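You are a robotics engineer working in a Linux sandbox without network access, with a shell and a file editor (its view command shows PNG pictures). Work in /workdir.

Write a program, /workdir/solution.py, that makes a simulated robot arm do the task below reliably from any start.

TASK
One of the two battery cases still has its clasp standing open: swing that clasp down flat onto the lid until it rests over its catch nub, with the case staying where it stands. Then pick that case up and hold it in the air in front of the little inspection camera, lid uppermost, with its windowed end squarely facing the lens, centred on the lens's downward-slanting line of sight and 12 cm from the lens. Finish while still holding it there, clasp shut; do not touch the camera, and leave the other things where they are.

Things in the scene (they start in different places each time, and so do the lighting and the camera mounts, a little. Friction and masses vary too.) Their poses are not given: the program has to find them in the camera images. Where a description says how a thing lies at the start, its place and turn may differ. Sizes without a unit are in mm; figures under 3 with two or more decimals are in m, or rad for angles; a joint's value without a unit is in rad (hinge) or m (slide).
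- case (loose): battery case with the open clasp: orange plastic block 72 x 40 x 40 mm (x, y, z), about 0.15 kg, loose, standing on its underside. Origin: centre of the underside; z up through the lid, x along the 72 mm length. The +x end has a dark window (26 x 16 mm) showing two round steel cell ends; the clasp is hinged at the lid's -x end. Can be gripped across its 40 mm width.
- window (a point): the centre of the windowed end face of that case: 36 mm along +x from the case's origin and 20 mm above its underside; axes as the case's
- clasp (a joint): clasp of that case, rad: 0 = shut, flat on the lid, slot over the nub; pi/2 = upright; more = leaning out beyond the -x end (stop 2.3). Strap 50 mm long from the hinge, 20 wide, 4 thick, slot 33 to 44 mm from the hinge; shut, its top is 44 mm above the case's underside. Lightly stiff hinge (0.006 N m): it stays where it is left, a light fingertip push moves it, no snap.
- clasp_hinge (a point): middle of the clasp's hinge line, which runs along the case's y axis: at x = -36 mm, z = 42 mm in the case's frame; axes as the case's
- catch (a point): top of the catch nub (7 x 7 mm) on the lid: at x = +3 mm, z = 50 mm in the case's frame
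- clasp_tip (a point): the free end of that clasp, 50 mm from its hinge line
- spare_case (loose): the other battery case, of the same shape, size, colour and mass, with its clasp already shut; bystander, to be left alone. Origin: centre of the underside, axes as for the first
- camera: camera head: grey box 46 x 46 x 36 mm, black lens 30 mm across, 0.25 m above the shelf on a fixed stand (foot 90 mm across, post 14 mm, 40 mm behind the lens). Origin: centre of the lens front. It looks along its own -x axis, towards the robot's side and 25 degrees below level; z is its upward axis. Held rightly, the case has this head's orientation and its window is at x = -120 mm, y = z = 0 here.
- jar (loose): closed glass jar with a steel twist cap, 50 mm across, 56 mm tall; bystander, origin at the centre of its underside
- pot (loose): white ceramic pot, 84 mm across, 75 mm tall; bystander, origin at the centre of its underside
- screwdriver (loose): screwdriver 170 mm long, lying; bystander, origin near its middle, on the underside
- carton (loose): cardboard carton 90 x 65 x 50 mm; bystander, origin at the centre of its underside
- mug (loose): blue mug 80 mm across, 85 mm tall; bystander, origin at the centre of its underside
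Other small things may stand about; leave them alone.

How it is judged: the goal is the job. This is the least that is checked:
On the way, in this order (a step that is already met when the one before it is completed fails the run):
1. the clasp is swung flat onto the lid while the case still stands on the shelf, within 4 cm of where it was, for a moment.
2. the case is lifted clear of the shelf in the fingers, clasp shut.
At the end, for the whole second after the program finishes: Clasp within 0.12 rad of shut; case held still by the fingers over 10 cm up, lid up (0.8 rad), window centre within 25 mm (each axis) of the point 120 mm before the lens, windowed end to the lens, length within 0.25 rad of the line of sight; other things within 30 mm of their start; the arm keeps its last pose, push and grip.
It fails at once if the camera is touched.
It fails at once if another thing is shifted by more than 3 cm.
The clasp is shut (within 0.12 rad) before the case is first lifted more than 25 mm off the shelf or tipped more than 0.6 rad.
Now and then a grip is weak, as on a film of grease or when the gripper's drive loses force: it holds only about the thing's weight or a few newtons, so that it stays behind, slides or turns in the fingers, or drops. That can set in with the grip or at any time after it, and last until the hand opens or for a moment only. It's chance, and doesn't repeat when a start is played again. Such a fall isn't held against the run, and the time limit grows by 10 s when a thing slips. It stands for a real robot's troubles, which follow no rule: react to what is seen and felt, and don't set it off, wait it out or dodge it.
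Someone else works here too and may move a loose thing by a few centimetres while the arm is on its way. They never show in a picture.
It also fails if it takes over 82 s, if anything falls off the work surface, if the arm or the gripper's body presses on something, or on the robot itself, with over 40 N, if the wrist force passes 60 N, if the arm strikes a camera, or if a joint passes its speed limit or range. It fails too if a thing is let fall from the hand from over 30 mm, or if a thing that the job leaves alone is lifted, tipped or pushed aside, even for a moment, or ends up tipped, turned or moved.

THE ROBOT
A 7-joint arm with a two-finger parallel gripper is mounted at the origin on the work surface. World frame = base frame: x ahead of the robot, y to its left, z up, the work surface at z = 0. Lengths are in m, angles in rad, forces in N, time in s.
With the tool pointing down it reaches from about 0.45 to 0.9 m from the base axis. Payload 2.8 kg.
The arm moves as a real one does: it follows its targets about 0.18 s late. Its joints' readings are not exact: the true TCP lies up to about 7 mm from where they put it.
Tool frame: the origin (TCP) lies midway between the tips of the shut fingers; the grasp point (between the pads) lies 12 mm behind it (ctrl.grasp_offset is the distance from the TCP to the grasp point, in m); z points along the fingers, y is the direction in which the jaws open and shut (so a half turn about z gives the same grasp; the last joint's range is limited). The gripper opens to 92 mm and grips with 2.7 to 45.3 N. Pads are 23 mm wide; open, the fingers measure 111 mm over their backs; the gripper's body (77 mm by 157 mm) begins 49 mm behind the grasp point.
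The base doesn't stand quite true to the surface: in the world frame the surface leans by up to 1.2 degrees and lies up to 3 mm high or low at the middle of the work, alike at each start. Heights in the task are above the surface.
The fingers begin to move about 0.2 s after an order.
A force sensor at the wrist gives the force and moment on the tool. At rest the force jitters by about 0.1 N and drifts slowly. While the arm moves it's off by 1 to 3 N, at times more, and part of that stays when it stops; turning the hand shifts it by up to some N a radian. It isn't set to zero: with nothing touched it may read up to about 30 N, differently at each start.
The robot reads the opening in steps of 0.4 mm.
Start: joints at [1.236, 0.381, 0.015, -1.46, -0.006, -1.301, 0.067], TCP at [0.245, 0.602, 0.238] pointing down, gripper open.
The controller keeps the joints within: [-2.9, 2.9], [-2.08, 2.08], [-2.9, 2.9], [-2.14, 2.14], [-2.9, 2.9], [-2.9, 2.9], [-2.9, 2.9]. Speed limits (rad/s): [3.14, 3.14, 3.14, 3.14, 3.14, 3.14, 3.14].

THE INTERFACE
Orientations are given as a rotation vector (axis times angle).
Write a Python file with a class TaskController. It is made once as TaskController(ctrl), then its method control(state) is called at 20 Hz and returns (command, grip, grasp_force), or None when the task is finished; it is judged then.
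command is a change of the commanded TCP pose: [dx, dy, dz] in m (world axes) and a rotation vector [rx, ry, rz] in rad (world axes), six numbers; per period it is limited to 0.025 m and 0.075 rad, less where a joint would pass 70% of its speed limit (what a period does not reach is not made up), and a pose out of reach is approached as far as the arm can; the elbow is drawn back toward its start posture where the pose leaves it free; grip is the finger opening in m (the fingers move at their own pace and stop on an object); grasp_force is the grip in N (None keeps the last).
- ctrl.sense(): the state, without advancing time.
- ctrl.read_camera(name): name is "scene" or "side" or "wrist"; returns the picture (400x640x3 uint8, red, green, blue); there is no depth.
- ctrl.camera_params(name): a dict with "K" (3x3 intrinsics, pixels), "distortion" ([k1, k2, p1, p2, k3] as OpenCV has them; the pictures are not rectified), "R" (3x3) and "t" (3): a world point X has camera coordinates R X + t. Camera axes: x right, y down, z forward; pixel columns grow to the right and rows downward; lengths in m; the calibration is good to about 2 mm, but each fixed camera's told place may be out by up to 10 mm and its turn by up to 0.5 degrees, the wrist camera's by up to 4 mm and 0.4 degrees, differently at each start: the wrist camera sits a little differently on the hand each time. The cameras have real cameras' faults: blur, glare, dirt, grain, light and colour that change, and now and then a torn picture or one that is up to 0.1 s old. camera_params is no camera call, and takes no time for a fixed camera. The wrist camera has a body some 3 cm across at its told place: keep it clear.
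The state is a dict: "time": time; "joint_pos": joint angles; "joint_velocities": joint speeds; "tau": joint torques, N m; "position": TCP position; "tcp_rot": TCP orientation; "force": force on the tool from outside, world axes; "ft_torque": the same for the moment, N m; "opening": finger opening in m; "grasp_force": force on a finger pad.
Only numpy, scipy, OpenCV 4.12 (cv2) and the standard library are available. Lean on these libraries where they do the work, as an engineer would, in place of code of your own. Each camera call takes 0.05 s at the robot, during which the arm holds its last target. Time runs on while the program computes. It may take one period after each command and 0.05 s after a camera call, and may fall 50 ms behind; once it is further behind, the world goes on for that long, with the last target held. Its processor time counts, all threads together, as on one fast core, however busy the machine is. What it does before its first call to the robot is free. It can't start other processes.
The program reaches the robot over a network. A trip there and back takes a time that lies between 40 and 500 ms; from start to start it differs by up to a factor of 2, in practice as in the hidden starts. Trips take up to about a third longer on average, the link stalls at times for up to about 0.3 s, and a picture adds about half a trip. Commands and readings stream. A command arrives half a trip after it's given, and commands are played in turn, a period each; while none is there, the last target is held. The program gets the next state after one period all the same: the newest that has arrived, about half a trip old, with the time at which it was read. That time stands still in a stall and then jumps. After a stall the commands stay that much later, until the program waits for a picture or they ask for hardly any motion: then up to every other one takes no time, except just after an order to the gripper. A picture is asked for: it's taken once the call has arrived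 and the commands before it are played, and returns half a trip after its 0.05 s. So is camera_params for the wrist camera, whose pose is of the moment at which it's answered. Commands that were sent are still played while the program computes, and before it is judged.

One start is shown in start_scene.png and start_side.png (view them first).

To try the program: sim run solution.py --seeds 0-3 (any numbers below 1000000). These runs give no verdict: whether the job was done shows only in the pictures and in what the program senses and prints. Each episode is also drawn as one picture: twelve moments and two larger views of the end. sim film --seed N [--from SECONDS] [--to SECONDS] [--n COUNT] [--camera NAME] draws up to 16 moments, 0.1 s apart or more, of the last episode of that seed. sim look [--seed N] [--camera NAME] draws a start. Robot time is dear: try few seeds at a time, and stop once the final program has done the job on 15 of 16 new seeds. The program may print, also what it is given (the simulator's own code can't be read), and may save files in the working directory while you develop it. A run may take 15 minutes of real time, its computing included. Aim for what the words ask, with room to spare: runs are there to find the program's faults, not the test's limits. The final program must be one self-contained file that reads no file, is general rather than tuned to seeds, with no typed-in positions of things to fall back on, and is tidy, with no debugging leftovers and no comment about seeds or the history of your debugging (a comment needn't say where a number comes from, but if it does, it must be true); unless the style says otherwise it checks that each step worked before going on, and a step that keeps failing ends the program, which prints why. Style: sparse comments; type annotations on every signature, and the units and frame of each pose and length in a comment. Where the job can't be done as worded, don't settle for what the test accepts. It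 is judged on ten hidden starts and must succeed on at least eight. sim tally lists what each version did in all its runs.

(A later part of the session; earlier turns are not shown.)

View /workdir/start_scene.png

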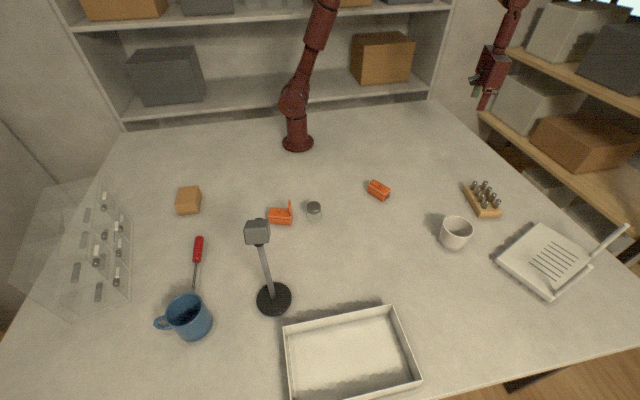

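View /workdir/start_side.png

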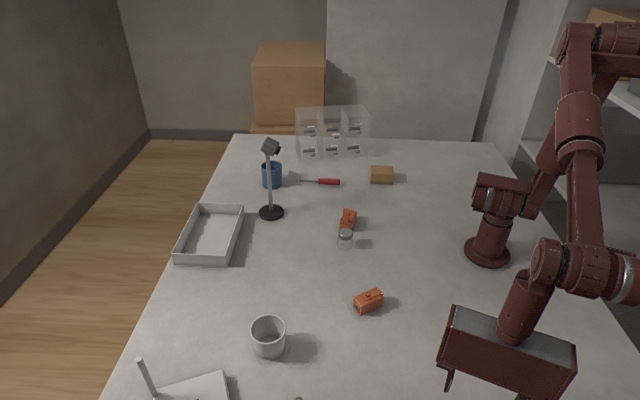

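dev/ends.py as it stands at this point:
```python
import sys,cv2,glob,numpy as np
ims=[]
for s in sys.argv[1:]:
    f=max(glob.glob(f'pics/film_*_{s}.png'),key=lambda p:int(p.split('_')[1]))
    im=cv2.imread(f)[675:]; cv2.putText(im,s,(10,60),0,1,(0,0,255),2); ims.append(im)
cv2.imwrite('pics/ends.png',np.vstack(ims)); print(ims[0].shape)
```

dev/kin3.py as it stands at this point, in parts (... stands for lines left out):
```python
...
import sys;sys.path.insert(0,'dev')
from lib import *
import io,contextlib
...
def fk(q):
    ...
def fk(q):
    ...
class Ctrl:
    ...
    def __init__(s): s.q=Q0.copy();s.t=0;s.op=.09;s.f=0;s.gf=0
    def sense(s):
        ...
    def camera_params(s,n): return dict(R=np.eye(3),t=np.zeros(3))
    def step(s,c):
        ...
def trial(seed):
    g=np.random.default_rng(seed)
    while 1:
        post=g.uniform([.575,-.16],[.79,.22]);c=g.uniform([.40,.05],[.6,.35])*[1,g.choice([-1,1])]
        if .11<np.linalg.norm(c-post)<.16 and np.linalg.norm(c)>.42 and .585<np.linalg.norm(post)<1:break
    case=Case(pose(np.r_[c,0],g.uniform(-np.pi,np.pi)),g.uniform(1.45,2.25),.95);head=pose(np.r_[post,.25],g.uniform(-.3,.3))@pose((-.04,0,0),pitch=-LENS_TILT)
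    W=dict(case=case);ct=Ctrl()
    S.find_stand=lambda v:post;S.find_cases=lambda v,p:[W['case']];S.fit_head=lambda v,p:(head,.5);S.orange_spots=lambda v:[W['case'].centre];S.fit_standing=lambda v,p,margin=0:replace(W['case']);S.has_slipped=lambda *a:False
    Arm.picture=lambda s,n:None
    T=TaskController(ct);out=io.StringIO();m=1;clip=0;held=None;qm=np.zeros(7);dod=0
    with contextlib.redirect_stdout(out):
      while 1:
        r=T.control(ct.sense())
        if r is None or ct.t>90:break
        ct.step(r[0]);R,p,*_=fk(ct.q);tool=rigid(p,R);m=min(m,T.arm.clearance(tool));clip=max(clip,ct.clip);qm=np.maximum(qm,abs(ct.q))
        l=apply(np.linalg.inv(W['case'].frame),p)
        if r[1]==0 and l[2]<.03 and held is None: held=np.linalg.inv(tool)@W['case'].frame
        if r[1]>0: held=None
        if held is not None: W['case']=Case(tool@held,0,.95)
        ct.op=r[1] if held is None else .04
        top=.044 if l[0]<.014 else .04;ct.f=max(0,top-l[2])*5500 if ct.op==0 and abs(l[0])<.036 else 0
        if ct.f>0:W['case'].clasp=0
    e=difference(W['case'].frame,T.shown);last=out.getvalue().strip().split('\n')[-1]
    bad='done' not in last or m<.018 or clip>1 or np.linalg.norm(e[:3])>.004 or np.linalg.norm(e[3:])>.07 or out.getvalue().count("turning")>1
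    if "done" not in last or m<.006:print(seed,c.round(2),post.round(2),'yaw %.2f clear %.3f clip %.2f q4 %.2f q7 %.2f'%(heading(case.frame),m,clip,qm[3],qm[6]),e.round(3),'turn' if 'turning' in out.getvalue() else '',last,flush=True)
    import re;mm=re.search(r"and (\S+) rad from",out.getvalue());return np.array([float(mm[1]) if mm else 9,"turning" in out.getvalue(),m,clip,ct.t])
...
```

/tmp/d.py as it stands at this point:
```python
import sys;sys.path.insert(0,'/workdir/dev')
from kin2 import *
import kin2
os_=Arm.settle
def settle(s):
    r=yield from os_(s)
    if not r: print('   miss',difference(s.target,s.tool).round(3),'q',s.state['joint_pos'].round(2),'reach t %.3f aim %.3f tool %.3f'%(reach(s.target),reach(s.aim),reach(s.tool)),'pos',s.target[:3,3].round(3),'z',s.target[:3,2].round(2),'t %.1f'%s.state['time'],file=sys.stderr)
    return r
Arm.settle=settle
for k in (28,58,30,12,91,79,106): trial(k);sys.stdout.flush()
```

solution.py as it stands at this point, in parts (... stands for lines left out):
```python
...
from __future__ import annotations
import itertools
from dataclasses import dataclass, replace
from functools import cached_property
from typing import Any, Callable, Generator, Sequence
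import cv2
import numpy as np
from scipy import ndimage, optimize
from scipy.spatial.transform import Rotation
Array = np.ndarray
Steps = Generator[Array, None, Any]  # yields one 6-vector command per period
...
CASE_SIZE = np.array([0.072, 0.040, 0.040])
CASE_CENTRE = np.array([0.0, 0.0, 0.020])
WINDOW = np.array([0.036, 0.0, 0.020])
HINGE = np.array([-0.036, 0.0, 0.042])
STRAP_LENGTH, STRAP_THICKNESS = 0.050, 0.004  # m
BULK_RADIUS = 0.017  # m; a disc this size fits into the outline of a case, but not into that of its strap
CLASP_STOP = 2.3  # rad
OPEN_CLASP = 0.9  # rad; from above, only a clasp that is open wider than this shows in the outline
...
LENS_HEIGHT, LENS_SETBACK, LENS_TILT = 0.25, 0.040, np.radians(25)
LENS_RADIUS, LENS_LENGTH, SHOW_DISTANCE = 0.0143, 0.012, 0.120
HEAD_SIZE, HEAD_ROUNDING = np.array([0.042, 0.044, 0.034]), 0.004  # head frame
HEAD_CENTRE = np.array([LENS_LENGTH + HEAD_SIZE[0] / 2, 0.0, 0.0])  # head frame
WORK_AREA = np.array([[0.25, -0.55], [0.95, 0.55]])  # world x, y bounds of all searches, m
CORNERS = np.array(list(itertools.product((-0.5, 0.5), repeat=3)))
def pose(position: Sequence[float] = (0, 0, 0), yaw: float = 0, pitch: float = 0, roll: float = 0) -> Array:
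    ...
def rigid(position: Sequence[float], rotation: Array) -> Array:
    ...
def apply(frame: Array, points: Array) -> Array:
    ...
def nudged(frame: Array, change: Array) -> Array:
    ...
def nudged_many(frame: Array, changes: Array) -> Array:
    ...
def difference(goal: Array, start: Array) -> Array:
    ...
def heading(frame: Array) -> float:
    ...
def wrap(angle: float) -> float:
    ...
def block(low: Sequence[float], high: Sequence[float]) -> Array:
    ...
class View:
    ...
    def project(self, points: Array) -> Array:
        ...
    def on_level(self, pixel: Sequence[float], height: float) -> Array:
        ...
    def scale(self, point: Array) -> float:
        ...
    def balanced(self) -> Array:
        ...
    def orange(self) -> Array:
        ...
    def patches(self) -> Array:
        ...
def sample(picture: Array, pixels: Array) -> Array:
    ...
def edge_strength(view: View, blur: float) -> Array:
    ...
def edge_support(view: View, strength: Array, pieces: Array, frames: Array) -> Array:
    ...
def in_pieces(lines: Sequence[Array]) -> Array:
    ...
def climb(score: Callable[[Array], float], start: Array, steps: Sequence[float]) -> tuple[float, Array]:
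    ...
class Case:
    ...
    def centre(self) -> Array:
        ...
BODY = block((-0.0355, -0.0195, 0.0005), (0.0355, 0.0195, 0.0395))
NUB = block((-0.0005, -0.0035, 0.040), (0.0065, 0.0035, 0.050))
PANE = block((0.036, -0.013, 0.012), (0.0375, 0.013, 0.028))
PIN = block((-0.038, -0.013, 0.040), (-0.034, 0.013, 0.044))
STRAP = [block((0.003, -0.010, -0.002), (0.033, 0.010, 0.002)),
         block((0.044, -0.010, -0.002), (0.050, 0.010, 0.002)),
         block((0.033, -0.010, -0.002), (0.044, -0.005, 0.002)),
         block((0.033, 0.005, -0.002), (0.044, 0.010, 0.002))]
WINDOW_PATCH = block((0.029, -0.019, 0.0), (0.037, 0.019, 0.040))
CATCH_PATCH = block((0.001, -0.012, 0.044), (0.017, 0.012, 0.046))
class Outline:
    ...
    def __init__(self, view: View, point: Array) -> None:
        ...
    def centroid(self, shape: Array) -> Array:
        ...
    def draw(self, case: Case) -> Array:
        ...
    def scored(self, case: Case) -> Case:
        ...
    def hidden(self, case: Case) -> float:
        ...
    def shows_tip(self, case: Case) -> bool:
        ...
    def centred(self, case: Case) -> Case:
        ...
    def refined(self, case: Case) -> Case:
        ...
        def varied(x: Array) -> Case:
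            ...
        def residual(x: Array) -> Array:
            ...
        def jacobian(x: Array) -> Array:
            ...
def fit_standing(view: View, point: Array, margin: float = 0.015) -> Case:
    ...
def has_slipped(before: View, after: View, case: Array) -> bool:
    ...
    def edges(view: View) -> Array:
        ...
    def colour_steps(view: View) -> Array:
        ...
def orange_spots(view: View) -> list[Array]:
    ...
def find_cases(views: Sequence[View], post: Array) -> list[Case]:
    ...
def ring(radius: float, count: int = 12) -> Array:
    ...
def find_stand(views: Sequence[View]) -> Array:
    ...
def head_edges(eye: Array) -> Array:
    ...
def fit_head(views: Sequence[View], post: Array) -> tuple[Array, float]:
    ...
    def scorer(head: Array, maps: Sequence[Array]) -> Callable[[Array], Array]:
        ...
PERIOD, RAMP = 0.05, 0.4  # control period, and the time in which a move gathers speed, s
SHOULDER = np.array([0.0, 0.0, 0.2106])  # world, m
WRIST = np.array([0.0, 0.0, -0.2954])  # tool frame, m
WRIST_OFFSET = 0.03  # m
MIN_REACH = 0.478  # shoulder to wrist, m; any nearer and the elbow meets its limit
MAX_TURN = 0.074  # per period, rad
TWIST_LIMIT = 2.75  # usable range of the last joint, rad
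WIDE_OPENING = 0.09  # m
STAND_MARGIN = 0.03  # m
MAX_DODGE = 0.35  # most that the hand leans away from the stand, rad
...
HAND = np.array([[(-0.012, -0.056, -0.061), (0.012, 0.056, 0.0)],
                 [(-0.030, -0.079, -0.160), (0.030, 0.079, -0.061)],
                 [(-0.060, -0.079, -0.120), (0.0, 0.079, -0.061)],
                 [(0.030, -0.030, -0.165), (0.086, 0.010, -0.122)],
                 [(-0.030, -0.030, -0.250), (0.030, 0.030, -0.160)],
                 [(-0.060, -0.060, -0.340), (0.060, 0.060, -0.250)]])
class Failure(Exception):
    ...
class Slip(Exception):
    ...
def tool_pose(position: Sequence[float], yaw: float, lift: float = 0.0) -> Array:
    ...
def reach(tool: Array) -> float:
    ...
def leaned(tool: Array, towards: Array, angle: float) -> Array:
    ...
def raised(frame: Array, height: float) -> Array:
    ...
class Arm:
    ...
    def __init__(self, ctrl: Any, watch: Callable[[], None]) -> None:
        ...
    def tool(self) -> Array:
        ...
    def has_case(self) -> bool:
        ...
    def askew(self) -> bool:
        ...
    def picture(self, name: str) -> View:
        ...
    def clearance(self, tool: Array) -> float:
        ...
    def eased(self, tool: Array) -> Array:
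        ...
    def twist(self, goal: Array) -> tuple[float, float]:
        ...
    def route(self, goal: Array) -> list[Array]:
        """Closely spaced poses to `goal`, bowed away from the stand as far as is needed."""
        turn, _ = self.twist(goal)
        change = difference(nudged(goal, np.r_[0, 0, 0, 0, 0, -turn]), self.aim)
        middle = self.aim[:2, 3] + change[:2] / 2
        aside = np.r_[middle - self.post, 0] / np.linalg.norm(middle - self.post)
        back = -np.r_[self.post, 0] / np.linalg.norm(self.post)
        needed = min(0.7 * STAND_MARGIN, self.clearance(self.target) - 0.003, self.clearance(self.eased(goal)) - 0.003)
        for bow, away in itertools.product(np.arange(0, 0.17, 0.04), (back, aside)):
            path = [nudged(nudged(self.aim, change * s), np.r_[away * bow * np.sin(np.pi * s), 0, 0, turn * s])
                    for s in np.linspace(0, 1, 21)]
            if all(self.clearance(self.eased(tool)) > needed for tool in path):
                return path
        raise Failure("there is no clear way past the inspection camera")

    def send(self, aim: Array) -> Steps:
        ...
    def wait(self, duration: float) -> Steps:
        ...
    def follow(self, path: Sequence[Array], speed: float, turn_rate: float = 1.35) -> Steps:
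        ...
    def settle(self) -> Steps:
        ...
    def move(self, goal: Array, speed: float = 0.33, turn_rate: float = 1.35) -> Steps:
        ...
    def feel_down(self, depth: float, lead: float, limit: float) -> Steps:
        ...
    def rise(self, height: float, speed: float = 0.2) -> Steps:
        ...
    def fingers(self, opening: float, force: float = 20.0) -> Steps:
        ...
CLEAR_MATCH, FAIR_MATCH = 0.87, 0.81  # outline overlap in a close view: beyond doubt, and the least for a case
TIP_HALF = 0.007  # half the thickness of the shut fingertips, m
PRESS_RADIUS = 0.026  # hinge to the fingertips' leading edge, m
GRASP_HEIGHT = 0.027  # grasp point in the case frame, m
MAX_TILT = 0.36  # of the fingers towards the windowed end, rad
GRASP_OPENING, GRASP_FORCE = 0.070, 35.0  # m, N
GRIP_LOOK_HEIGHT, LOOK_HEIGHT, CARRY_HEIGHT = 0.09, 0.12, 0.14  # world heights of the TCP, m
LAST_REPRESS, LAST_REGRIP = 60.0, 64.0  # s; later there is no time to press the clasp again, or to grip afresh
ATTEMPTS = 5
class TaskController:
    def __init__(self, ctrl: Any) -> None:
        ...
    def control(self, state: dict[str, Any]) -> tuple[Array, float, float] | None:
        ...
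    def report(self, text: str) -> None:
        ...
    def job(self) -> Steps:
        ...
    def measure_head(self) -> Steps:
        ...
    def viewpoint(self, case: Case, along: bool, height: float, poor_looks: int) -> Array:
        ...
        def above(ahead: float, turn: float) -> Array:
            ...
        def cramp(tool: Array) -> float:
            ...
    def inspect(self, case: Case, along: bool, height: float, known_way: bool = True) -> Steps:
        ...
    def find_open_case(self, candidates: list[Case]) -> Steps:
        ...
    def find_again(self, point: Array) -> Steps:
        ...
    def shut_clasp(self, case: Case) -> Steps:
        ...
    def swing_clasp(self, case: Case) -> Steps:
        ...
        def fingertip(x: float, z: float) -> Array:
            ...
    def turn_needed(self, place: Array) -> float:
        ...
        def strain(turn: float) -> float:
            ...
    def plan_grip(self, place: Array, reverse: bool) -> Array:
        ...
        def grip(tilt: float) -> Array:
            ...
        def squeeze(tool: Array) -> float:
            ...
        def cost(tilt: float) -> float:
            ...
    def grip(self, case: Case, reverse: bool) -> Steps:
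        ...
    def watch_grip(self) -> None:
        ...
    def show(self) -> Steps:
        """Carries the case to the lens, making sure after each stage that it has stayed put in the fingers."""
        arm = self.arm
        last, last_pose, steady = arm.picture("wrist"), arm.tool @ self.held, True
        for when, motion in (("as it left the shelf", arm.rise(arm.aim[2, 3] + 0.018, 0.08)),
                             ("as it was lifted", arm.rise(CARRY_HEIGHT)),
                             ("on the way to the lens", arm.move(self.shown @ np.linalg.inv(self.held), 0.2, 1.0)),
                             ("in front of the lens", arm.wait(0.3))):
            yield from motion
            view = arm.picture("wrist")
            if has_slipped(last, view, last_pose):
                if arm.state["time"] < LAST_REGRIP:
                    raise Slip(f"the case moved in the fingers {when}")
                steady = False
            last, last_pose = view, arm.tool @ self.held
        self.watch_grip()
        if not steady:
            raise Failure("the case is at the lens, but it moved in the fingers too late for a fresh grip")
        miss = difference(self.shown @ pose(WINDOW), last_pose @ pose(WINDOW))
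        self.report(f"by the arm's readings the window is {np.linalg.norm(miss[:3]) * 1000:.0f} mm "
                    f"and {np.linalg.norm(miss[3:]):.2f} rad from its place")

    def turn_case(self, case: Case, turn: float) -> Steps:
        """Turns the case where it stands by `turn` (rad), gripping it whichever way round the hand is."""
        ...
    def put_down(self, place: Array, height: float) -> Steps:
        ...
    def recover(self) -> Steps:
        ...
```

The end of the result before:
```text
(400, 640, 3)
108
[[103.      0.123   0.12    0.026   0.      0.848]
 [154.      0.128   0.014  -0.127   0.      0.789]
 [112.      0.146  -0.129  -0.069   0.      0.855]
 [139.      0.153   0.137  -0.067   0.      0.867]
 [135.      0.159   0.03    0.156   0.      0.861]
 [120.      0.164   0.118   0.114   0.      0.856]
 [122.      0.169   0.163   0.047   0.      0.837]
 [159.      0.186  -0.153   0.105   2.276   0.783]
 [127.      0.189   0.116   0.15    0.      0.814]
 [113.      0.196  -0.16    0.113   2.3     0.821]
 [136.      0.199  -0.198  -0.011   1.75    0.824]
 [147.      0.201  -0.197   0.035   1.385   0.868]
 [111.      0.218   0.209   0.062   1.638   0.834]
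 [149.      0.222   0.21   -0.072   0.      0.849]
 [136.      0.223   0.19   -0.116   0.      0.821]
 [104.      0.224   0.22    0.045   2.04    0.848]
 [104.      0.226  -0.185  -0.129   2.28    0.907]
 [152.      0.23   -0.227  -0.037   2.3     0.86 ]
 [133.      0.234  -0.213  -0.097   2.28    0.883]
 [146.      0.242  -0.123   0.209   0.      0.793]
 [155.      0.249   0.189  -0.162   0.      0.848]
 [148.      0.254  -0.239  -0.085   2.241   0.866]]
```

```bash
cd /workdir && awk 'length>120' solution.py; sed -n '/def plan_grip/,/def watch_grip/p' solution.py; md5sum solution.py; sim run solution.py --seeds 32,34,36,37 && python dev/ends.py 32 34 36 37
```

View /workdir/pics/ends.png

```text
    def plan_grip(self, place: Array, reverse: bool) -> Array:
        """Tool pose in the frame of a case standing at a pose, tilted as little as reach and the stand allow."""
        def grip(tilt: float) -> Array:
            return tool_pose((0, 0, GRASP_HEIGHT), np.pi * reverse, -tilt) @ pose((0, 0, self.grasp_offset))

        def squeeze(tool: Array) -> float:
            return max(0.0, MIN_REACH + 0.003 - reach(tool)) + max(0.0, STAND_MARGIN - self.arm.clearance(tool))

        def cost(tilt: float) -> float:
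            picking = self.arm.eased(place @ grip(tilt))
            total = abs(tilt) + 20 * squeeze(place @ grip(tilt)) + 100 * squeeze(picking)
            if reverse:
                return total + 100 * max(0.0, tilt - MAX_TILT)
            along, _, up = -picking[:3, 2] @ place[:3, :3]
            kept = np.arctan2(along, up)  # the tilt that the case keeps in the fingers once the hand has leaned
            return total + 30 * squeeze(self.shown @ grip(kept)) + 100 * max(0.0, kept - MAX_TILT)

        return grip(min(np.arange(-0.1, 0.45, 0.02), key=cost))

    def grip(self, case: Case, reverse: bool) -> Steps:
        """Closes the fingers across the case; `reverse` puts the wrist camera at the hinge end."""
        arm, grip = self.arm, self.plan_grip(case.frame, reverse)
        self.place = raised(case.frame, self.shelf - case.frame[2, 3])
        self.held = np.linalg.inv(grip)
        yield from arm.fingers(GRASP_OPENING)
        yield from arm.move(raised(self.place @ grip, 0.035))
        if (yield from arm.feel_down(0.035, 0.007, 6.0)) is not None:
            raise Slip("the hand met something on its way down")
        yield from arm.settle()
        yield from arm.fingers(0.0, GRASP_FORCE)
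        self.gripping = self.trusted = True
        yield from arm.wait(PERIOD)
        offset = difference(np.linalg.inv(arm.tool) @ self.place, self.held)  # from the planned grip; tool frame
        if arm.askew:  # under a leaning hand; off the shelf, the case may swing square
            yield from arm.rise(arm.aim[2, 3] + 0.006, 0.08)
        # Pads that lie flat square and centre the case; only its slide and pitch between them are free.
        self.held = nudged(self.held, offset * [1, arm.askew, 1, arm.askew, 1, 0])

    def watch_grip(self) -> None:
0c0155013b03cb06421822c82b8618b0  solution.py
seed 32: ran (39.6 s, 1.27 s of it while the program computed)
  peaks (forces smoothed over 0.04 s; joint_speed as a share of its limit): {'wrist_N': 12.67, 'joint_speed': 0.58}
  printed:
      6.0 s  lens at [0.576 0.133 0.25 ], yaw -0.10, edge support 0.59
      9.5 s  case at [ 0.526  0.195 -0.002], yaw 0.19, clasp 2.06, match 0.93
     22.5 s  strap stands 2.4 mm above the lid: shut
     28.0 s  case at [0.529 0.195 0.002], yaw 0.21, clasp 0.00, match 0.94
     38.1 s  giving up: the hand would come too near the inspection camera
seed 34: ran (42.73 s, 1.75 s of it while the program computed)
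  peaks (forces smoothed over 0.04 s; joint_speed as a share of its limit): {'wrist_N': 12.81, 'joint_speed': 0.57}
  printed:
      5.9 s  lens at [0.539 0.118 0.249], yaw 0.10, edge support 0.54
     12.2 s  case at [0.456 0.191 0.002], yaw 0.81, clasp 1.41, match 0.91
     23.2 s  strap stands 4.2 mm above the lid: shut
     26.9 s  case at [0.454 0.191 0.001], yaw 0.80, clasp 0.00, match 0.93
     41.2 s  by the arm's readings the window is 2 mm and 0.04 rad from its place
     41.2 s  done: the case is held in front of the lens, clasp shut
seed 36: ran (51.1 s, 1.53 s of it while the program computed)
  peaks (forces smoothed over 0.04 s; joint_speed as a share of its limit): {'wrist_N': 11.34, 'joint_speed': 0.42}
  printed:
      6.7 s  lens at [ 0.65  -0.086  0.252], yaw -0.04, edge support 0.51
     11.9 s  case at [ 0.474 -0.312  0.001], yaw -0.02, clasp 2.12, match 0.91
     22.4 s  strap stands 3.7 mm above the lid: shut
     26.1 s  case at [ 0.476 -0.313  0.002], yaw -0.01, clasp 0.00, match 0.94
     32.1 s  slip: the grip is down to 6.1 N
     37.4 s  case at [ 0.476 -0.314  0.003], yaw -0.01, clasp 0.00, match 0.94
     49.6 s  by the arm's readings the window is 1 mm and 0.00 rad from its place
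     49.6 s  done: the case is held in front of the lens, clasp shut
seed 37: ran (60.62 s, 1.53 s of it while the program computed)
  peaks (forces smoothed over 0.04 s; joint_speed as a share of its limit): {'wrist_N': 10.45, 'joint_speed': 0.44}
  printed:
      7.0 s  lens at [0.708 0.044 0.249], yaw 0.16, edge support 0.46
     11.8 s  case at [ 0.521 -0.296  0.002], yaw 2.81, clasp 1.40, match 0.92
     21.8 s  strap stands 4.4 mm above the lid: shut
     25.8 s  case at [ 0.521 -0.297  0.002], yaw 2.81, clasp 0.00, match 0.92
     25.8 s  turning the case by 0.7 rad, to a heading that the hand can take it from
     44.2 s  case at [ 0.523 -0.296  0.002], yaw -2.77, clasp 0.00, match 0.94
     59.1 s  by the arm's readings the window is 1 mm and 0.00 rad from its place
     59.1 s  done: the case is held in front of the lens, clasp shut
seed 32 drawn, picture: /workdir/pics/film_52_32.png
seed 34 drawn, picture: /workdir/pics/film_52_34.png
seed 36 drawn, picture: /workdir/pics/film_52_36.png
seed 37 drawn, picture: /workdir/pics/film_52_37.png
4 run
(450, 1200, 3)
```

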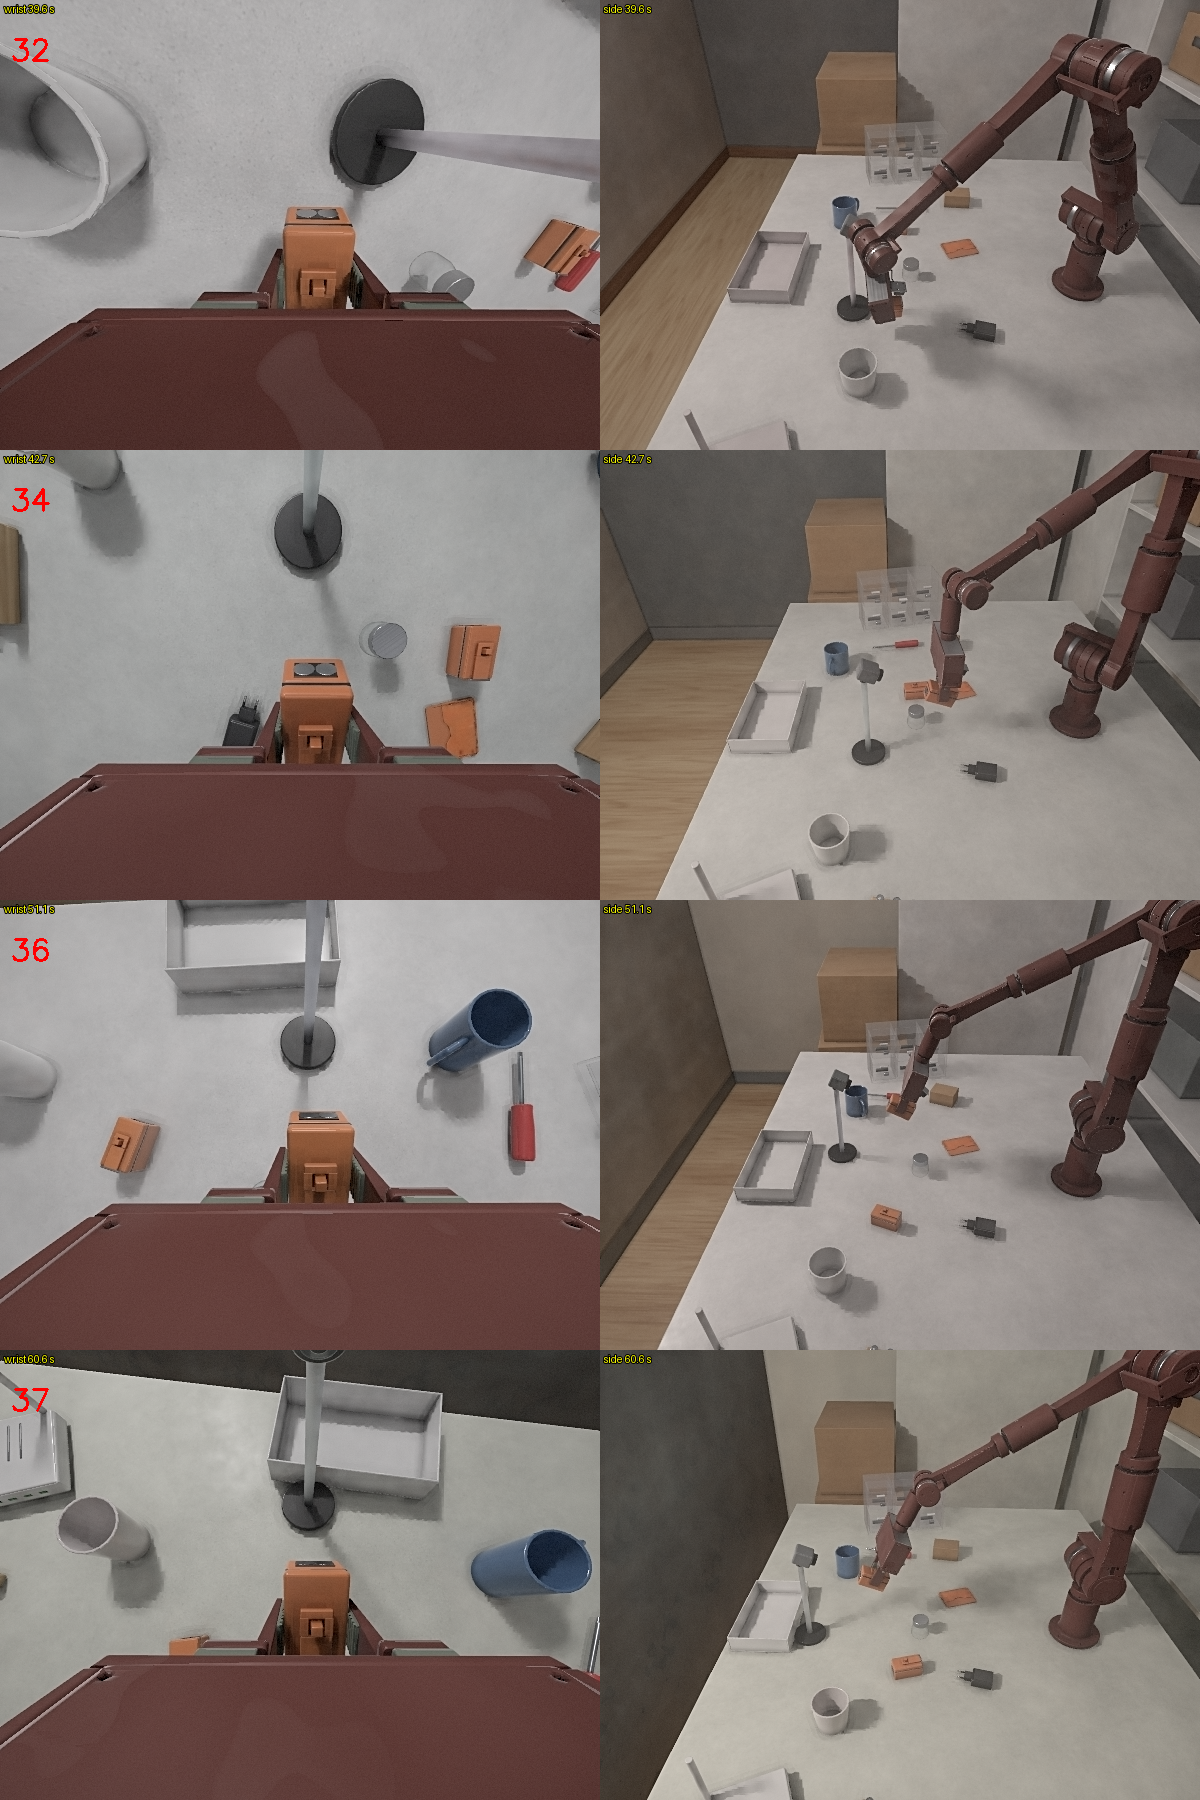

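```bash
cd /workdir && python - <<'E'
s=open('dev/kin3.py').read()
s=s.replace("    W=dict(case=case)","""    if seed<3:
        hp,hy,cp,cy,cl=[((.576,.133),-.1,(.529,.195),.21,2.06),((.539,.118),.09,(.454,.191),.8,1.41),((.578,-.066),.3,(.534,.051),-.63,2.3)][seed]
        head=pose((*hp,.25),hy,-LENS_TILT);post=head[:2,3]+.04*head[:2,0]/np.cos(LENS_TILT);c=np.array(cp);case=Case(pose((*cp,0),cy),cl,.95)
    else: case.frame=pose(np.r_[c,0],np.arctan2(*(post-c)[::-1])+g.uniform(-1.7,1.7))
    m2=1
    W=dict(case=case)""").replace("clip=max(clip,ct.clip);","clip=max(clip,ct.clip);m2=min(m2,T.arm.clearance(tool)) if held is not None else m2;")
s=s.replace('if "done" not in last or m<.006:print(seed,','if "done" not in last or m2<.018 or seed<3:print(seed,"held clear %.3f"%m2,').replace('"turning" in out.getvalue(),m,','"turning" in out.getvalue(),m2,')
open('dev/kin4.py','w').write(s)
E
export OMP_NUM_THREADS=1 OPENBLAS_NUM_THREADS=1; python dev/kin4.py 100
python - <<'E'
s=open('solution.py').read()
a='''        yield from arm.wait(PERIOD)
        offset ='''
b='''        arm.aim = arm.target  # from here on the hand's lean is part of the grip
        yield from arm.wait(PERIOD)
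        offset ='''
assert a in s; s=s.replace(a,b)
a='''            total = abs(tilt) + 20 * squeeze(place @ grip(tilt)) + 100 * squeeze(picking)
'''
b='''            lifting = max(squeeze(self.arm.eased(raised(picking, height))) for height in (0.0, 0.06, 0.12))
            total = abs(tilt) + 20 * squeeze(place @ grip(tilt)) + 100 * lifting
'''
assert a in s; s=s.replace(a,b)
open('solution.py','w').write(s)
E
python dev/kin4.py 100
```

```text
0 held clear 0.005 [0.53 0.2 ] [0.62 0.13] yaw 0.21 clear 0.005 clip 0.96 q4 2.10 q7 1.32 [ 0.085  0.049 -0.109 -0.024  0.437  0.305]   19.0 s  giving up: the hand would come too near the inspection camera
1 held clear 0.029 [0.45 0.19] [0.58 0.12] yaw 0.80 clear 0.020 clip 0.99 q4 2.14 q7 1.93 [-0.001 -0.     0.    -0.01   0.037  0.   ]   21.8 s  done: the case is held in front of the lens, clasp shut
2 held clear 0.029 [0.53 0.05] [ 0.62 -0.05] yaw -0.63 clear 0.029 clip 0.91 q4 2.11 q7 0.94 [ 0.001  0.    -0.002  0.003  0.001  0.001] turn  29.3 s  done: the case is held in front of the lens, clasp shut
18 held clear 0.028 [0.43 0.16] [0.58 0.19] yaw -0.20 clear 0.017 clip 0.93 q4 2.12 q7 0.93 [ 0.023 -0.022 -0.154  0.042  0.427 -0.227] turn  17.5 s  giving up: there is no clear way past the inspection camera
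13 held clear 0.014 [0.6  0.06] [0.69 0.12] yaw -0.36 clear 0.014 clip 0.90 q4 2.10 q7 1.43 [ 0.    -0.005 -0.002 -0.241  0.056 -0.117] turn  29.1 s  done: the case is held in front of the lens, clasp shut
30 held clear 0.009 [ 0.6  -0.21] [ 0.69 -0.14] yaw -0.27 clear 0.009 clip 0.89 q4 2.11 q7 1.94 [-0.001 -0.003  0.001 -0.2    0.029 -0.119]   21.2 s  done: the case is held in front of the lens, clasp shut
50 held clear 0.014 [0.6  0.06] [0.62 0.17] yaw 2.60 clear 0.014 clip 0.97 q4 2.12 q7 2.72 [-0.     0.003  0.001  0.188 -0.014  0.097]   26.3 s  done: the case is held in front of the lens, clasp shut
45 held clear 0.006 [0.48 0.16] [0.58 0.11] yaw 0.45 clear 0.006 clip 0.93 q4 2.14 q7 2.09 [ 0.068  0.016 -0.071 -0.07   0.421  0.656]   22.3 s  giving up: the hand would come too near the inspection camera
46 held clear 1.000 [0.56 0.2 ] [0.59 0.08] yaw -0.27 clear 0.088 clip 0.64 q4 2.11 q7 0.58 [ 0.135  0.124 -0.166  0.059  0.434 -0.266]    3.3 s  giving up: there is no clear way past the inspection camera
33 held clear 0.007 [0.58 0.13] [0.67 0.06] yaw -1.68 clear 0.007 clip 0.89 q4 2.12 q7 2.23 [-0.    -0.004  0.001 -0.205 -0.    -0.115]   22.0 s  done: the case is held in front of the lens, clasp shut
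48 held clear 0.018 [0.44 0.2 ] [0.59 0.14] yaw -0.50 clear 0.018 clip 0.91 q4 2.12 q7 1.72 [ 0.001  0.    -0.002  0.021  0.001  0.007] turn  28.1 s  done: the case is held in front of the lens, clasp shut
34 held clear 0.011 [0.51 0.24] [0.63 0.21] yaw -1.29 clear 0.011 clip 0.89 q4 2.12 q7 2.03 [ 0.001 -0.003  0.001 -0.168 -0.048 -0.096]   21.0 s  done: the case is held in front of the lens, clasp shut
66 held clear 1.000 [0.59 0.25] [0.59 0.09] yaw -0.65 clear 0.089 clip 0.65 q4 2.11 q7 0.58 [ 0.165  0.153 -0.166  0.147  0.418 -0.617]    3.3 s  giving up: there is no clear way past the inspection camera
62 held clear 0.005 [0.58 0.13] [0.65 0.04] yaw -1.84 clear 0.005 clip 0.89 q4 2.09 q7 2.35 [ 0.102  0.112 -0.063  0.39   0.281 -1.922]   18.5 s  giving up: the hand would come too near the inspection camera
84 held clear 0.014 [0.47 0.11] [0.6 0.1] yaw -0.45 clear 0.010 clip 0.91 q4 2.12 q7 1.65 [ 0.001 -0.001 -0.002 -0.066 -0.02  -0.032] turn  29.2 s  done: the case is held in front of the lens, clasp shut
88 held clear 1.000 [0.48 0.34] [0.58 0.22] yaw -0.02 clear 0.089 clip 0.63 q4 2.11 q7 0.56 [ 0.073  0.152 -0.166 -0.029  0.436 -0.17 ]    3.0 s  giving up: there is no clear way past the inspection camera
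90 held clear 1.000 [0.48 0.06] [0.6  0.07] yaw -0.29 clear 0.006 clip 0.87 q4 2.12 q7 1.05 [ 0.054  0.033 -0.166  0.015  0.441 -0.508]   10.4 s  giving up: the hand would come too near the inspection camera
97 held clear 0.007 [ 0.57 -0.12] [ 0.65 -0.04] yaw 0.07 clear 0.007 clip 0.91 q4 2.06 q7 2.12 [ 0.096 -0.102 -0.109  0.006  0.437  0.165]   19.8 s  giving up: the hand would come too near the inspection camera
err [0.01 0.02 0.02 0.02 0.03 0.04 0.04 0.04 0.04 0.05 0.05 0.05 0.06 0.06 0.06 0.08 0.08 0.09 0.11 0.17 0.31 9.   9.   9.   9.   9.   9.   9.   9.   9.  ] turns 43.0 clear [0.0052 0.0052 0.0059 0.0066 0.0073 0.0085] clip 0.986619003738669 t 41.0999999999998
0 held clear 0.028 [0.53 0.2 ] [0.62 0.13] yaw 0.21 clear 0.017 clip 0.96 q4 2.12 q7 1.32 [-0.     0.004  0.     0.198  0.014  0.132]   21.3 s  done: the case is held in front of the lens, clasp shut
1 held clear 0.029 [0.45 0.19] [0.58 0.12] yaw 0.80 clear 0.020 clip 0.99 q4 2.14 q7 1.93 [-0.001 -0.     0.    -0.01   0.037  0.   ]   21.8 s  done: the case is held in front of the lens, clasp shut
2 held clear 0.029 [0.53 0.05] [ 0.62 -0.05] yaw -0.63 clear 0.029 clip 0.91 q4 2.11 q7 0.94 [ 0.001  0.    -0.002  0.003  0.001  0.001] turn  29.3 s  done: the case is held in front of the lens, clasp shut
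17 held clear 1.000 [0.56 0.17] [0.67 0.19] yaw -0.34 clear 0.005 clip 0.90 q4 2.01 q7 0.87 [ 0.06   0.018 -0.166  0.027  0.441 -0.549]   15.2 s  giving up: the hand would come too near the inspection camera
18 held clear 0.024 [0.43 0.16] [0.58 0.19] yaw -0.20 clear 0.017 clip 0.93 q4 2.12 q7 0.93 [ 0.023 -0.022 -0.154  0.038  0.425 -0.228] turn  17.5 s  giving up: there is no clear way past the inspection camera
27 held clear 1.000 [0.56 0.06] [0.67 0.09] yaw 0.64 clear 0.009 clip 0.90 q4 2.09 q7 1.11 [ 0.061 -0.005 -0.166 -0.175  0.404  0.448]   14.7 s  giving up: the hand would come too near the inspection camera
46 held clear 1.000 [0.56 0.2 ] [0.59 0.08] yaw -0.27 clear 0.088 clip 0.64 q4 2.11 q7 0.58 [ 0.135  0.124 -0.166  0.059  0.434 -0.266]    3.3 s  giving up: there is no clear way past the inspection camera
48 held clear 0.018 [0.44 0.2 ] [0.59 0.14] yaw -0.50 clear 0.018 clip 0.91 q4 2.12 q7 1.72 [ 0.001  0.    -0.002  0.013 -0.015  0.007] turn  28.1 s  done: the case is held in front of the lens, clasp shut
66 held clear 1.000 [0.59 0.25] [0.59 0.09] yaw -0.65 clear 0.089 clip 0.65 q4 2.11 q7 0.58 [ 0.165  0.153 -0.166  0.147  0.418 -0.617]    3.3 s  giving up: there is no clear way past the inspection camera
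73 held clear 1.000 [0.5  0.13] [0.59 0.2 ] yaw 0.08 clear 0.005 clip 0.88 q4 2.12 q7 1.71 [ 0.079 -0.103 -0.166  0.026  0.437  0.271] turn  16.0 s  giving up: the hand would come too near the inspection camera
84 held clear 0.014 [0.47 0.11] [0.6 0.1] yaw -0.45 clear 0.010 clip 0.91 q4 2.12 q7 1.65 [ 0.001 -0.001 -0.002 -0.066 -0.02  -0.032] turn  29.2 s  done: the case is held in front of the lens, clasp shut
83 held clear 1.000 [ 0.53 -0.14] [ 0.64 -0.14] yaw -0.44 clear 0.006 clip 0.89 q4 2.11 q7 1.60 [ 0.055 -0.009 -0.166  0.108  0.425 -0.381]   16.4 s  giving up: the hand would come too near the inspection camera
88 held clear 1.000 [0.48 0.34] [0.58 0.22] yaw -0.02 clear 0.089 clip 0.63 q4 2.11 q7 0.56 [ 0.073  0.152 -0.166 -0.029  0.436 -0.17 ]    3.0 s  giving up: there is no clear way past the inspection camera
90 held clear 1.000 [0.48 0.06] [0.6  0.07] yaw -0.29 clear 0.006 clip 0.87 q4 2.12 q7 1.05 [ 0.054  0.033 -0.166  0.015  0.441 -0.508]   10.4 s  giving up: the hand would come too near the inspection camera
err [0.03 0.04 0.04 0.04 0.04 0.05 0.05 0.05 0.05 0.06 0.06 0.06 0.06 0.07 0.07 0.07 0.08 0.08 0.08 0.1  0.33 9.   9.   9.   9.   9.   9.   9.   9.   9.  ] turns 41.0 clear [0.0144 0.0178 0.0195 0.0223 0.0244 0.0244] clip 0.986619003738669 t 40.74999999999982
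```

```bash
cd /workdir && python - <<'E'
s=open('solution.py').read()
def rep(a,b):
    global s
    assert s.count(a)==1,(s.count(a),a); s=s.replace(a,b)
rep('''        arm.aim = arm.target  # from here on the hand's lean is part of the grip
''','')
rep("arm.move(raised(self.place @ grip, 0.035))","arm.move(raised(arm.eased(self.place @ grip), 0.035))")
rep('''        needed = min(0.7''','''        over = np.sqrt(0.5) * (back + [0, 0, 1])
        needed = min(0.7''')
rep("for bow, away in itertools.product(np.arange(0, 0.17, 0.04), (back, aside)):","for bow, away in itertools.product(np.arange(0, 0.25, 0.04), (back, aside, over)):")
rep('''rad from its place")
''','''rad from its place")
        if np.linalg.norm(miss[:3]) > 0.015 or np.linalg.norm(miss[3:]) > 0.15:
            raise Failure("with this grip the arm cannot hold the case squarely to the lens")
''')
open('solution.py','w').write(s)
E
export OMP_NUM_THREADS=1 OPENBLAS_NUM_THREADS=1; python dev/kin4.py 100; python dev/kin2.py 120; python dev/kin.py 80
```

```text
0 held clear 0.029 [0.53 0.2 ] [0.62 0.13] yaw 0.21 clear 0.024 clip 0.96 q4 2.12 q7 1.32 [-0.     0.004  0.     0.213  0.027  0.14 ]   21.3 s  done: the case is held in front of the lens, clasp shut
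1 held clear 0.029 [0.45 0.19] [0.58 0.12] yaw 0.80 clear 0.020 clip 0.99 q4 2.14 q7 1.93 [-0.001 -0.     0.    -0.01   0.037  0.   ]   21.8 s  done: the case is held in front of the lens, clasp shut
2 held clear 0.029 [0.53 0.05] [ 0.62 -0.05] yaw -0.63 clear 0.029 clip 0.91 q4 2.11 q7 0.94 [ 0.001  0.    -0.002  0.003  0.001  0.001] turn  29.3 s  done: the case is held in front of the lens, clasp shut
17 held clear 0.029 [0.56 0.17] [0.67 0.19] yaw -0.34 clear 0.022 clip 0.90 q4 2.13 q7 0.87 [-0.002 -0.005 -0.001 -0.28   0.138 -0.148]   20.2 s  giving up: with this grip the arm cannot hold the case squarely to the lens
27 held clear 0.030 [0.56 0.06] [0.67 0.09] yaw 0.64 clear 0.016 clip 0.90 q4 2.11 q7 1.11 [-0.005  0.003 -0.002  0.129  0.34   0.107]   20.3 s  giving up: with this grip the arm cannot hold the case squarely to the lens
46 held clear 1.000 [0.56 0.2 ] [0.59 0.08] yaw -0.27 clear 0.088 clip 0.64 q4 2.11 q7 0.58 [ 0.135  0.124 -0.166  0.059  0.434 -0.266]    3.3 s  giving up: there is no clear way past the inspection camera
48 held clear 0.018 [0.44 0.2 ] [0.59 0.14] yaw -0.50 clear 0.018 clip 0.91 q4 2.12 q7 1.72 [ 0.     0.    -0.002  0.01   0.03   0.003] turn  28.1 s  done: the case is held in front of the lens, clasp shut
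65 held clear 0.030 [0.47 0.12] [0.59 0.04] yaw -1.85 clear 0.024 clip 0.96 q4 2.13 q7 2.58 [-0.005 -0.002 -0.    -0.162  0.314 -0.014]   25.4 s  giving up: with this grip the arm cannot hold the case squarely to the lens
66 held clear 1.000 [0.59 0.25] [0.59 0.09] yaw -0.65 clear 0.089 clip 0.65 q4 2.11 q7 0.58 [ 0.165  0.153 -0.166  0.147  0.418 -0.617]    3.3 s  giving up: there is no clear way past the inspection camera
73 held clear 0.012 [0.5  0.13] [0.59 0.2 ] yaw 0.08 clear 0.012 clip 0.88 q4 2.12 q7 1.71 [ 0.002 -0.007 -0.006 -0.301  0.058 -0.159] turn  37.6 s  done: the case is held in front of the lens, clasp shut
84 held clear 0.014 [0.47 0.11] [0.6 0.1] yaw -0.45 clear 0.010 clip 0.91 q4 2.12 q7 1.65 [ 0.001 -0.001 -0.002 -0.066 -0.02  -0.032] turn  29.2 s  done: the case is held in front of the lens, clasp shut
83 held clear 0.028 [ 0.53 -0.14] [ 0.64 -0.14] yaw -0.44 clear 0.022 clip 0.89 q4 2.11 q7 1.60 [-0.005 -0.002 -0.002 -0.088  0.324 -0.136]   21.8 s  giving up: with this grip the arm cannot hold the case squarely to the lens
88 held clear 1.000 [0.48 0.34] [0.58 0.22] yaw -0.02 clear 0.089 clip 0.63 q4 2.11 q7 0.56 [ 0.073  0.152 -0.166 -0.029  0.436 -0.17 ]    3.0 s  giving up: there is no clear way past the inspection camera
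90 held clear 1.000 [0.48 0.06] [0.6  0.07] yaw -0.29 clear 0.006 clip 0.87 q4 2.12 q7 1.05 [ 0.054  0.033 -0.166  0.015  0.441 -0.508]   10.4 s  giving up: the hand would come too near the inspection camera
err [0.02 0.03 0.03 0.04 0.04 0.04 0.04 0.05 0.05 0.05 0.05 0.06 0.06 0.06 0.06 0.07 0.07 0.07 0.08 0.08 0.08 0.1  0.2  0.31 0.33 0.33 9.   9.   9.   9.  ] turns 41.0 clear [0.0124 0.0144 0.018  0.0212 0.022  0.0223] clip 0.986619003738669 t 40.699999999999825
9 [0.5  0.05] [0.62 0.13] yaw -1.78 clear 0.010 clip 0.88 q4 2.13 q7 1.90 [-0.    -0.     0.001  0.    -0.    -0.   ]   21.6 s  done: the case is held in front of the lens, clasp shut
11 [0.45 0.06] [0.59 0.07] yaw 0.35 clear 0.008 clip 0.98 q4 2.13 q7 1.53 [ 0.001  0.002 -0.002  0.079  0.006  0.043] turn  29.1 s  done: the case is held in front of the lens, clasp shut
15 [0.47 0.19] [0.61 0.11] yaw 2.99 clear 0.013 clip 0.91 q4 2.11 q7 0.95 [ 0.032  0.109 -0.166 -0.614 -0.017  2.724]    5.6 s  giving up: the hand would come too near the inspection camera
45 [ 0.5  -0.11] [ 0.66 -0.15] yaw 3.09 clear 0.009 clip 0.91 q4 2.10 q7 2.33 [ 0.001  0.    -0.002  0.     0.     0.   ] turn  33.3 s  done: the case is held in front of the lens, clasp shut
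103 [ 0.53 -0.12] [0.63 0.01] yaw -2.33 clear 0.011 clip 0.90 q4 2.12 q7 2.17 [-0.     0.     0.001  0.     0.     0.   ]   22.7 s  done: the case is held in front of the lens, clasp shut
err [0.   0.   0.   0.   0.   0.   0.01 0.01 0.01 0.01 0.01 0.01 0.02 0.02 0.02 0.02 0.02 0.02 0.03 0.03 0.03 0.04 0.04 0.04 0.05 0.05 0.06 0.06 0.07 9.  ] turns 33.0 clear [0.0075 0.0094 0.0102 0.0108 0.013  0.015 ] clip 0.9827045182538099 t 39.84999999999987
[0.245  0.6019 0.2383]
5 [0.45 0.17] [0.64 0.15] yaw -2.68 clear 0.030 clip 0.89 q4 2.13 q7 1.95 [ 0.001 -0.001 -0.002 -0.065 -0.013 -0.032] turn  33.2 s  done: the case is held in front of the lens, clasp shut
[ 1 15]
```

```bash
cd /workdir && python - <<'E'
s=open('solution.py').read()
a='''            lifting = max(squeeze(self.arm.eased(raised(picking, height))) for height in (0.0, 0.06, 0.12))
            total = abs(tilt) + 20 * squeeze(place @ grip(tilt)) + 100 * lifting
'''
b='''            lifting = [self.arm.eased(raised(picking, height)) for height in (0.06, 0.12)]
            total = abs(tilt) + 20 * squeeze(place @ grip(tilt)) + 100 * max(map(squeeze, [picking, *lifting]))
'''
assert a in s; open('solution.py','w').write(s.replace(a,b))
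E
cat > /tmp/d.py <<'E'
import sys;sys.path.insert(0,'/workdir/dev')
from kin4 import *
r0=Arm.route
def route(s,goal):
    try: return r0(s,goal)
    except Failure:
        turn,_=s.twist(goal);change=difference(nudged(goal,np.r_[0,0,0,0,0,-turn]),s.aim);back=-np.r_[s.post,0]/np.linalg.norm(s.post)
        print('from',s.aim[:3,3],'to',goal[:3,3],'turn',turn,'goalclear',s.clearance(s.eased(goal)),file=sys.stderr)
        for d in (back,np.sqrt(.5)*(back+[0,0,1]),np.array([0,0,1.]),np.sqrt(.5)*(back-[0,0,1])):
          for bow in (.08,.16,.24):
            print(bow,np.array([s.clearance(s.eased(nudged(nudged(s.aim,change*t),np.r_[d*bow*np.sin(np.pi*t),0,0,turn*t]))) for t in np.linspace(0,1,21)]).round(3)*1000,file=sys.stderr)
        raise
Arm.route=route
for k in (46,88): trial(k)
E
export OMP_NUM_THREADS=1; python /tmp/d.py 2>&1;  python dev/kin4.py 100
```

```text
from [ 0.4628 -0.0392  0.27  ] to [0.6103 0.1778 0.12  ] turn 1.1678449788521927 goalclear 0.029672372185290466
0.08 [ 96.  99. 103. 108. 110. 111. 105.  95.  85.  72.  54.  35.  20.   2. -10. -11. -16. -30. -20.  11.  30.]
0.16 [ 96. 111. 127. 143. 143. 137. 129. 121. 114. 107. 101.  96.  78.  58.  36.  22.  16.   4. -23.   3.  30.]
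0.24 [ 96. 123. 152. 162. 163. 161. 157. 153. 149. 142. 135. 129. 124. 103.  82.  58.  30.  27.   1.  -6.  30.]
0.08 [ 96.  96.  97.  98.  97.  93.  87.  79.  67.  54.  39.  24.   9.  -3. -12. -19. -35. -46. -19.  10.  30.]
0.16 [ 96. 106. 117. 128. 135. 139. 139. 135. 126. 114.  99.  82.  62.  40.  22.   6.  -1. -19. -36.   2.  30.]
0.24 [ 96. 116. 138. 159. 177. 189. 196. 197. 194. 186. 172. 154. 131. 104.  73.  41.  20.   4. -25.  -6.  30.]
0.08 [ 96.  88.  81.  75.  68.  59.  49.  38.  26.  15.   0. -15. -32. -46. -46. -27. -32. -31.  -9.  14.  30.]
0.16 [ 96.  90.  88.  88.  88.  87.  85.  82.  76.  68.  57.  43.  29.  18.  -2. -20. -14. -10. -14.  10.  30.]
0.24 [ 96.  94.  98. 108. 119. 130. 138. 144. 145. 142. 134. 120. 101.  77.  50.  26.   4.   1.  -5.   6.  30.]
0.08 [ 96.  95.  97. 100.  88.  73.  58.  43.  32.  24.  20.  22.  12.  -6. -12.  -9. -18. -34. -10.  16.  30.]
0.16 [ 96. 104. 113.  93.  77.  66.  59.  52.  43.  38.  36.  37.  38.  29.  12.  11.  16.   2. -16.  13.  30.]
0.24 [ 96. 113. 106.  88.  81.  77.  75.  80.  65.  51.  37.  23.  10.   4.   7.  19.  25.  27.   2.   9.  30.]
46 held clear 1.000 [0.56 0.2 ] [0.59 0.08] yaw -0.27 clear 0.088 clip 0.64 q4 2.11 q7 0.58 [ 0.135  0.124 -0.166  0.059  0.434 -0.266]    3.3 s  giving up: there is no clear way past the inspection camera
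from [0.479  0.0734 0.27  ] to [0.5413 0.333  0.12  ] turn 1.190728988812471 goalclear 0.02978440629919414
0.08 [ 96. 100. 106. 111. 114. 115. 112. 103.  91.  75.  58.  40.  29.  19.  14.  15.  10.  -2.  -5.  18.  30.]
0.16 [ 96. 112. 130. 147. 151. 145. 138. 132. 127. 122. 119. 107.  91.  74.  54.  33.  30.  29.   8.  13.  30.]
0.24 [ 96. 124. 154. 170. 171. 169. 167. 164. 161. 157. 152. 149. 137. 119. 101.  81.  56.  30.  28.  11.  30.]
0.08 [ 96.  97. 100. 101. 101.  98.  92.  83.  71.  58.  45.  32.  21.  13.  10.   2.  -9. -19. -10.  18.  30.]
0.16 [ 96. 107. 119. 131. 139. 143. 143. 138. 131. 120. 107.  92.  74.  56.  39.  29.  26.   7. -12.  10.  30.]
0.24 [ 96. 117. 140. 162. 180. 193. 200. 202. 199. 192. 181. 164. 143. 119.  91.  64.  38.  29.   3.   4.  30.]
0.08 [ 96.  89.  83.  78.  71.  63.  53.  42.  29.  20.   6.  -9. -26. -34. -29. -16. -23. -26.  -3.  22.  30.]
0.16 [ 96.  91.  90.  91.  91.  90.  89.  85.  79.  70.  58.  43.  29.  25.   6. -10.  -7.  -2.  -5.  18.  30.]
0.24 [ 96.  95. 100. 111. 122. 132. 140. 145. 146. 143. 134. 121. 102.  78.  50.  28.  14.  10.   6.  15.  30.]
0.08 [ 96.  97. 100. 105.  96.  81.  67.  54.  45.  40.  37.  30.  20.  12.  14.  16.   9.  -4.  -0.  23.  30.]
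0.16 [ 96. 105. 118. 100.  86.  75.  68.  62.  57.  54.  55.  56.  52.  41.  30.  30.  30.  29.  10.  20.  30.]
0.24 [ 96. 115. 112.  96.  90.  87.  85.  90.  75.  59.  43.  28.  22.  26.  34.  47.  38.  30.  28.  20.  30.]
88 held clear 1.000 [0.48 0.34] [0.58 0.22] yaw -0.02 clear 0.089 clip 0.63 q4 2.11 q7 0.56 [ 0.073  0.152 -0.166 -0.029  0.436 -0.17 ]    3.0 s  giving up: there is no clear way past the inspection camera
0 held clear 0.029 [0.53 0.2 ] [0.62 0.13] yaw 0.21 clear 0.024 clip 0.96 q4 2.12 q7 1.32 [-0.     0.004  0.     0.213  0.027  0.14 ]   21.3 s  done: the case is held in front of the lens, clasp shut
1 held clear 0.029 [0.45 0.19] [0.58 0.12] yaw 0.80 clear 0.020 clip 0.99 q4 2.14 q7 1.93 [-0.001 -0.     0.    -0.01   0.037  0.   ]   21.8 s  done: the case is held in front of the lens, clasp shut
2 held clear 0.029 [0.53 0.05] [ 0.62 -0.05] yaw -0.63 clear 0.029 clip 0.91 q4 2.11 q7 0.94 [ 0.001  0.    -0.002  0.003  0.001  0.001] turn  29.3 s  done: the case is held in front of the lens, clasp shut
11 held clear 0.029 [ 0.52 -0.06] [0.6  0.03] yaw 2.34 clear 0.024 clip 0.97 q4 2.14 q7 2.66 [-0.002  0.001 -0.     0.04   0.163  0.033]   26.0 s  giving up: with this grip the arm cannot hold the case squarely to the lens
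46 held clear 1.000 [0.56 0.2 ] [0.59 0.08] yaw -0.27 clear 0.088 clip 0.64 q4 2.11 q7 0.58 [ 0.135  0.124 -0.166  0.059  0.434 -0.266]    3.3 s  giving up: there is no clear way past the inspection camera
48 held clear 0.018 [0.44 0.2 ] [0.59 0.14] yaw -0.50 clear 0.018 clip 0.91 q4 2.12 q7 1.72 [ 0.     0.    -0.002  0.01   0.03   0.003] turn  28.1 s  done: the case is held in front of the lens, clasp shut
65 held clear 0.030 [0.47 0.12] [0.59 0.04] yaw -1.85 clear 0.024 clip 0.96 q4 2.13 q7 2.58 [-0.005 -0.002 -0.    -0.162  0.314 -0.014]   25.4 s  giving up: with this grip the arm cannot hold the case squarely to the lens
66 held clear 1.000 [0.59 0.25] [0.59 0.09] yaw -0.65 clear 0.089 clip 0.65 q4 2.11 q7 0.58 [ 0.165  0.153 -0.166  0.147  0.418 -0.617]    3.3 s  giving up: there is no clear way past the inspection camera
84 held clear 0.014 [0.47 0.11] [0.6 0.1] yaw -0.45 clear 0.010 clip 0.91 q4 2.12 q7 1.65 [ 0.001 -0.001 -0.002 -0.066 -0.02  -0.032] turn  29.2 s  done: the case is held in front of the lens, clasp shut
88 held clear 1.000 [0.48 0.34] [0.58 0.22] yaw -0.02 clear 0.089 clip 0.63 q4 2.11 q7 0.56 [ 0.073  0.152 -0.166 -0.029  0.436 -0.17 ]    3.0 s  giving up: there is no clear way past the inspection camera
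90 held clear 1.000 [0.48 0.06] [0.6  0.07] yaw -0.29 clear 0.006 clip 0.87 q4 2.12 q7 1.05 [ 0.054  0.033 -0.166  0.015  0.441 -0.508]   10.4 s  giving up: the hand would come too near the inspection camera
err [0.01 0.01 0.02 0.02 0.03 0.03 0.04 0.04 0.04 0.04 0.05 0.05 0.05 0.05 0.06 0.06 0.06 0.06 0.07 0.07 0.08 0.08 0.1  0.11 0.19 0.33 9.   9.   9.   9.  ] turns 43.0 clear [0.0144 0.018  0.0212 0.0223 0.0223 0.0245] clip 0.986619003738669 t 40.699999999999825
```

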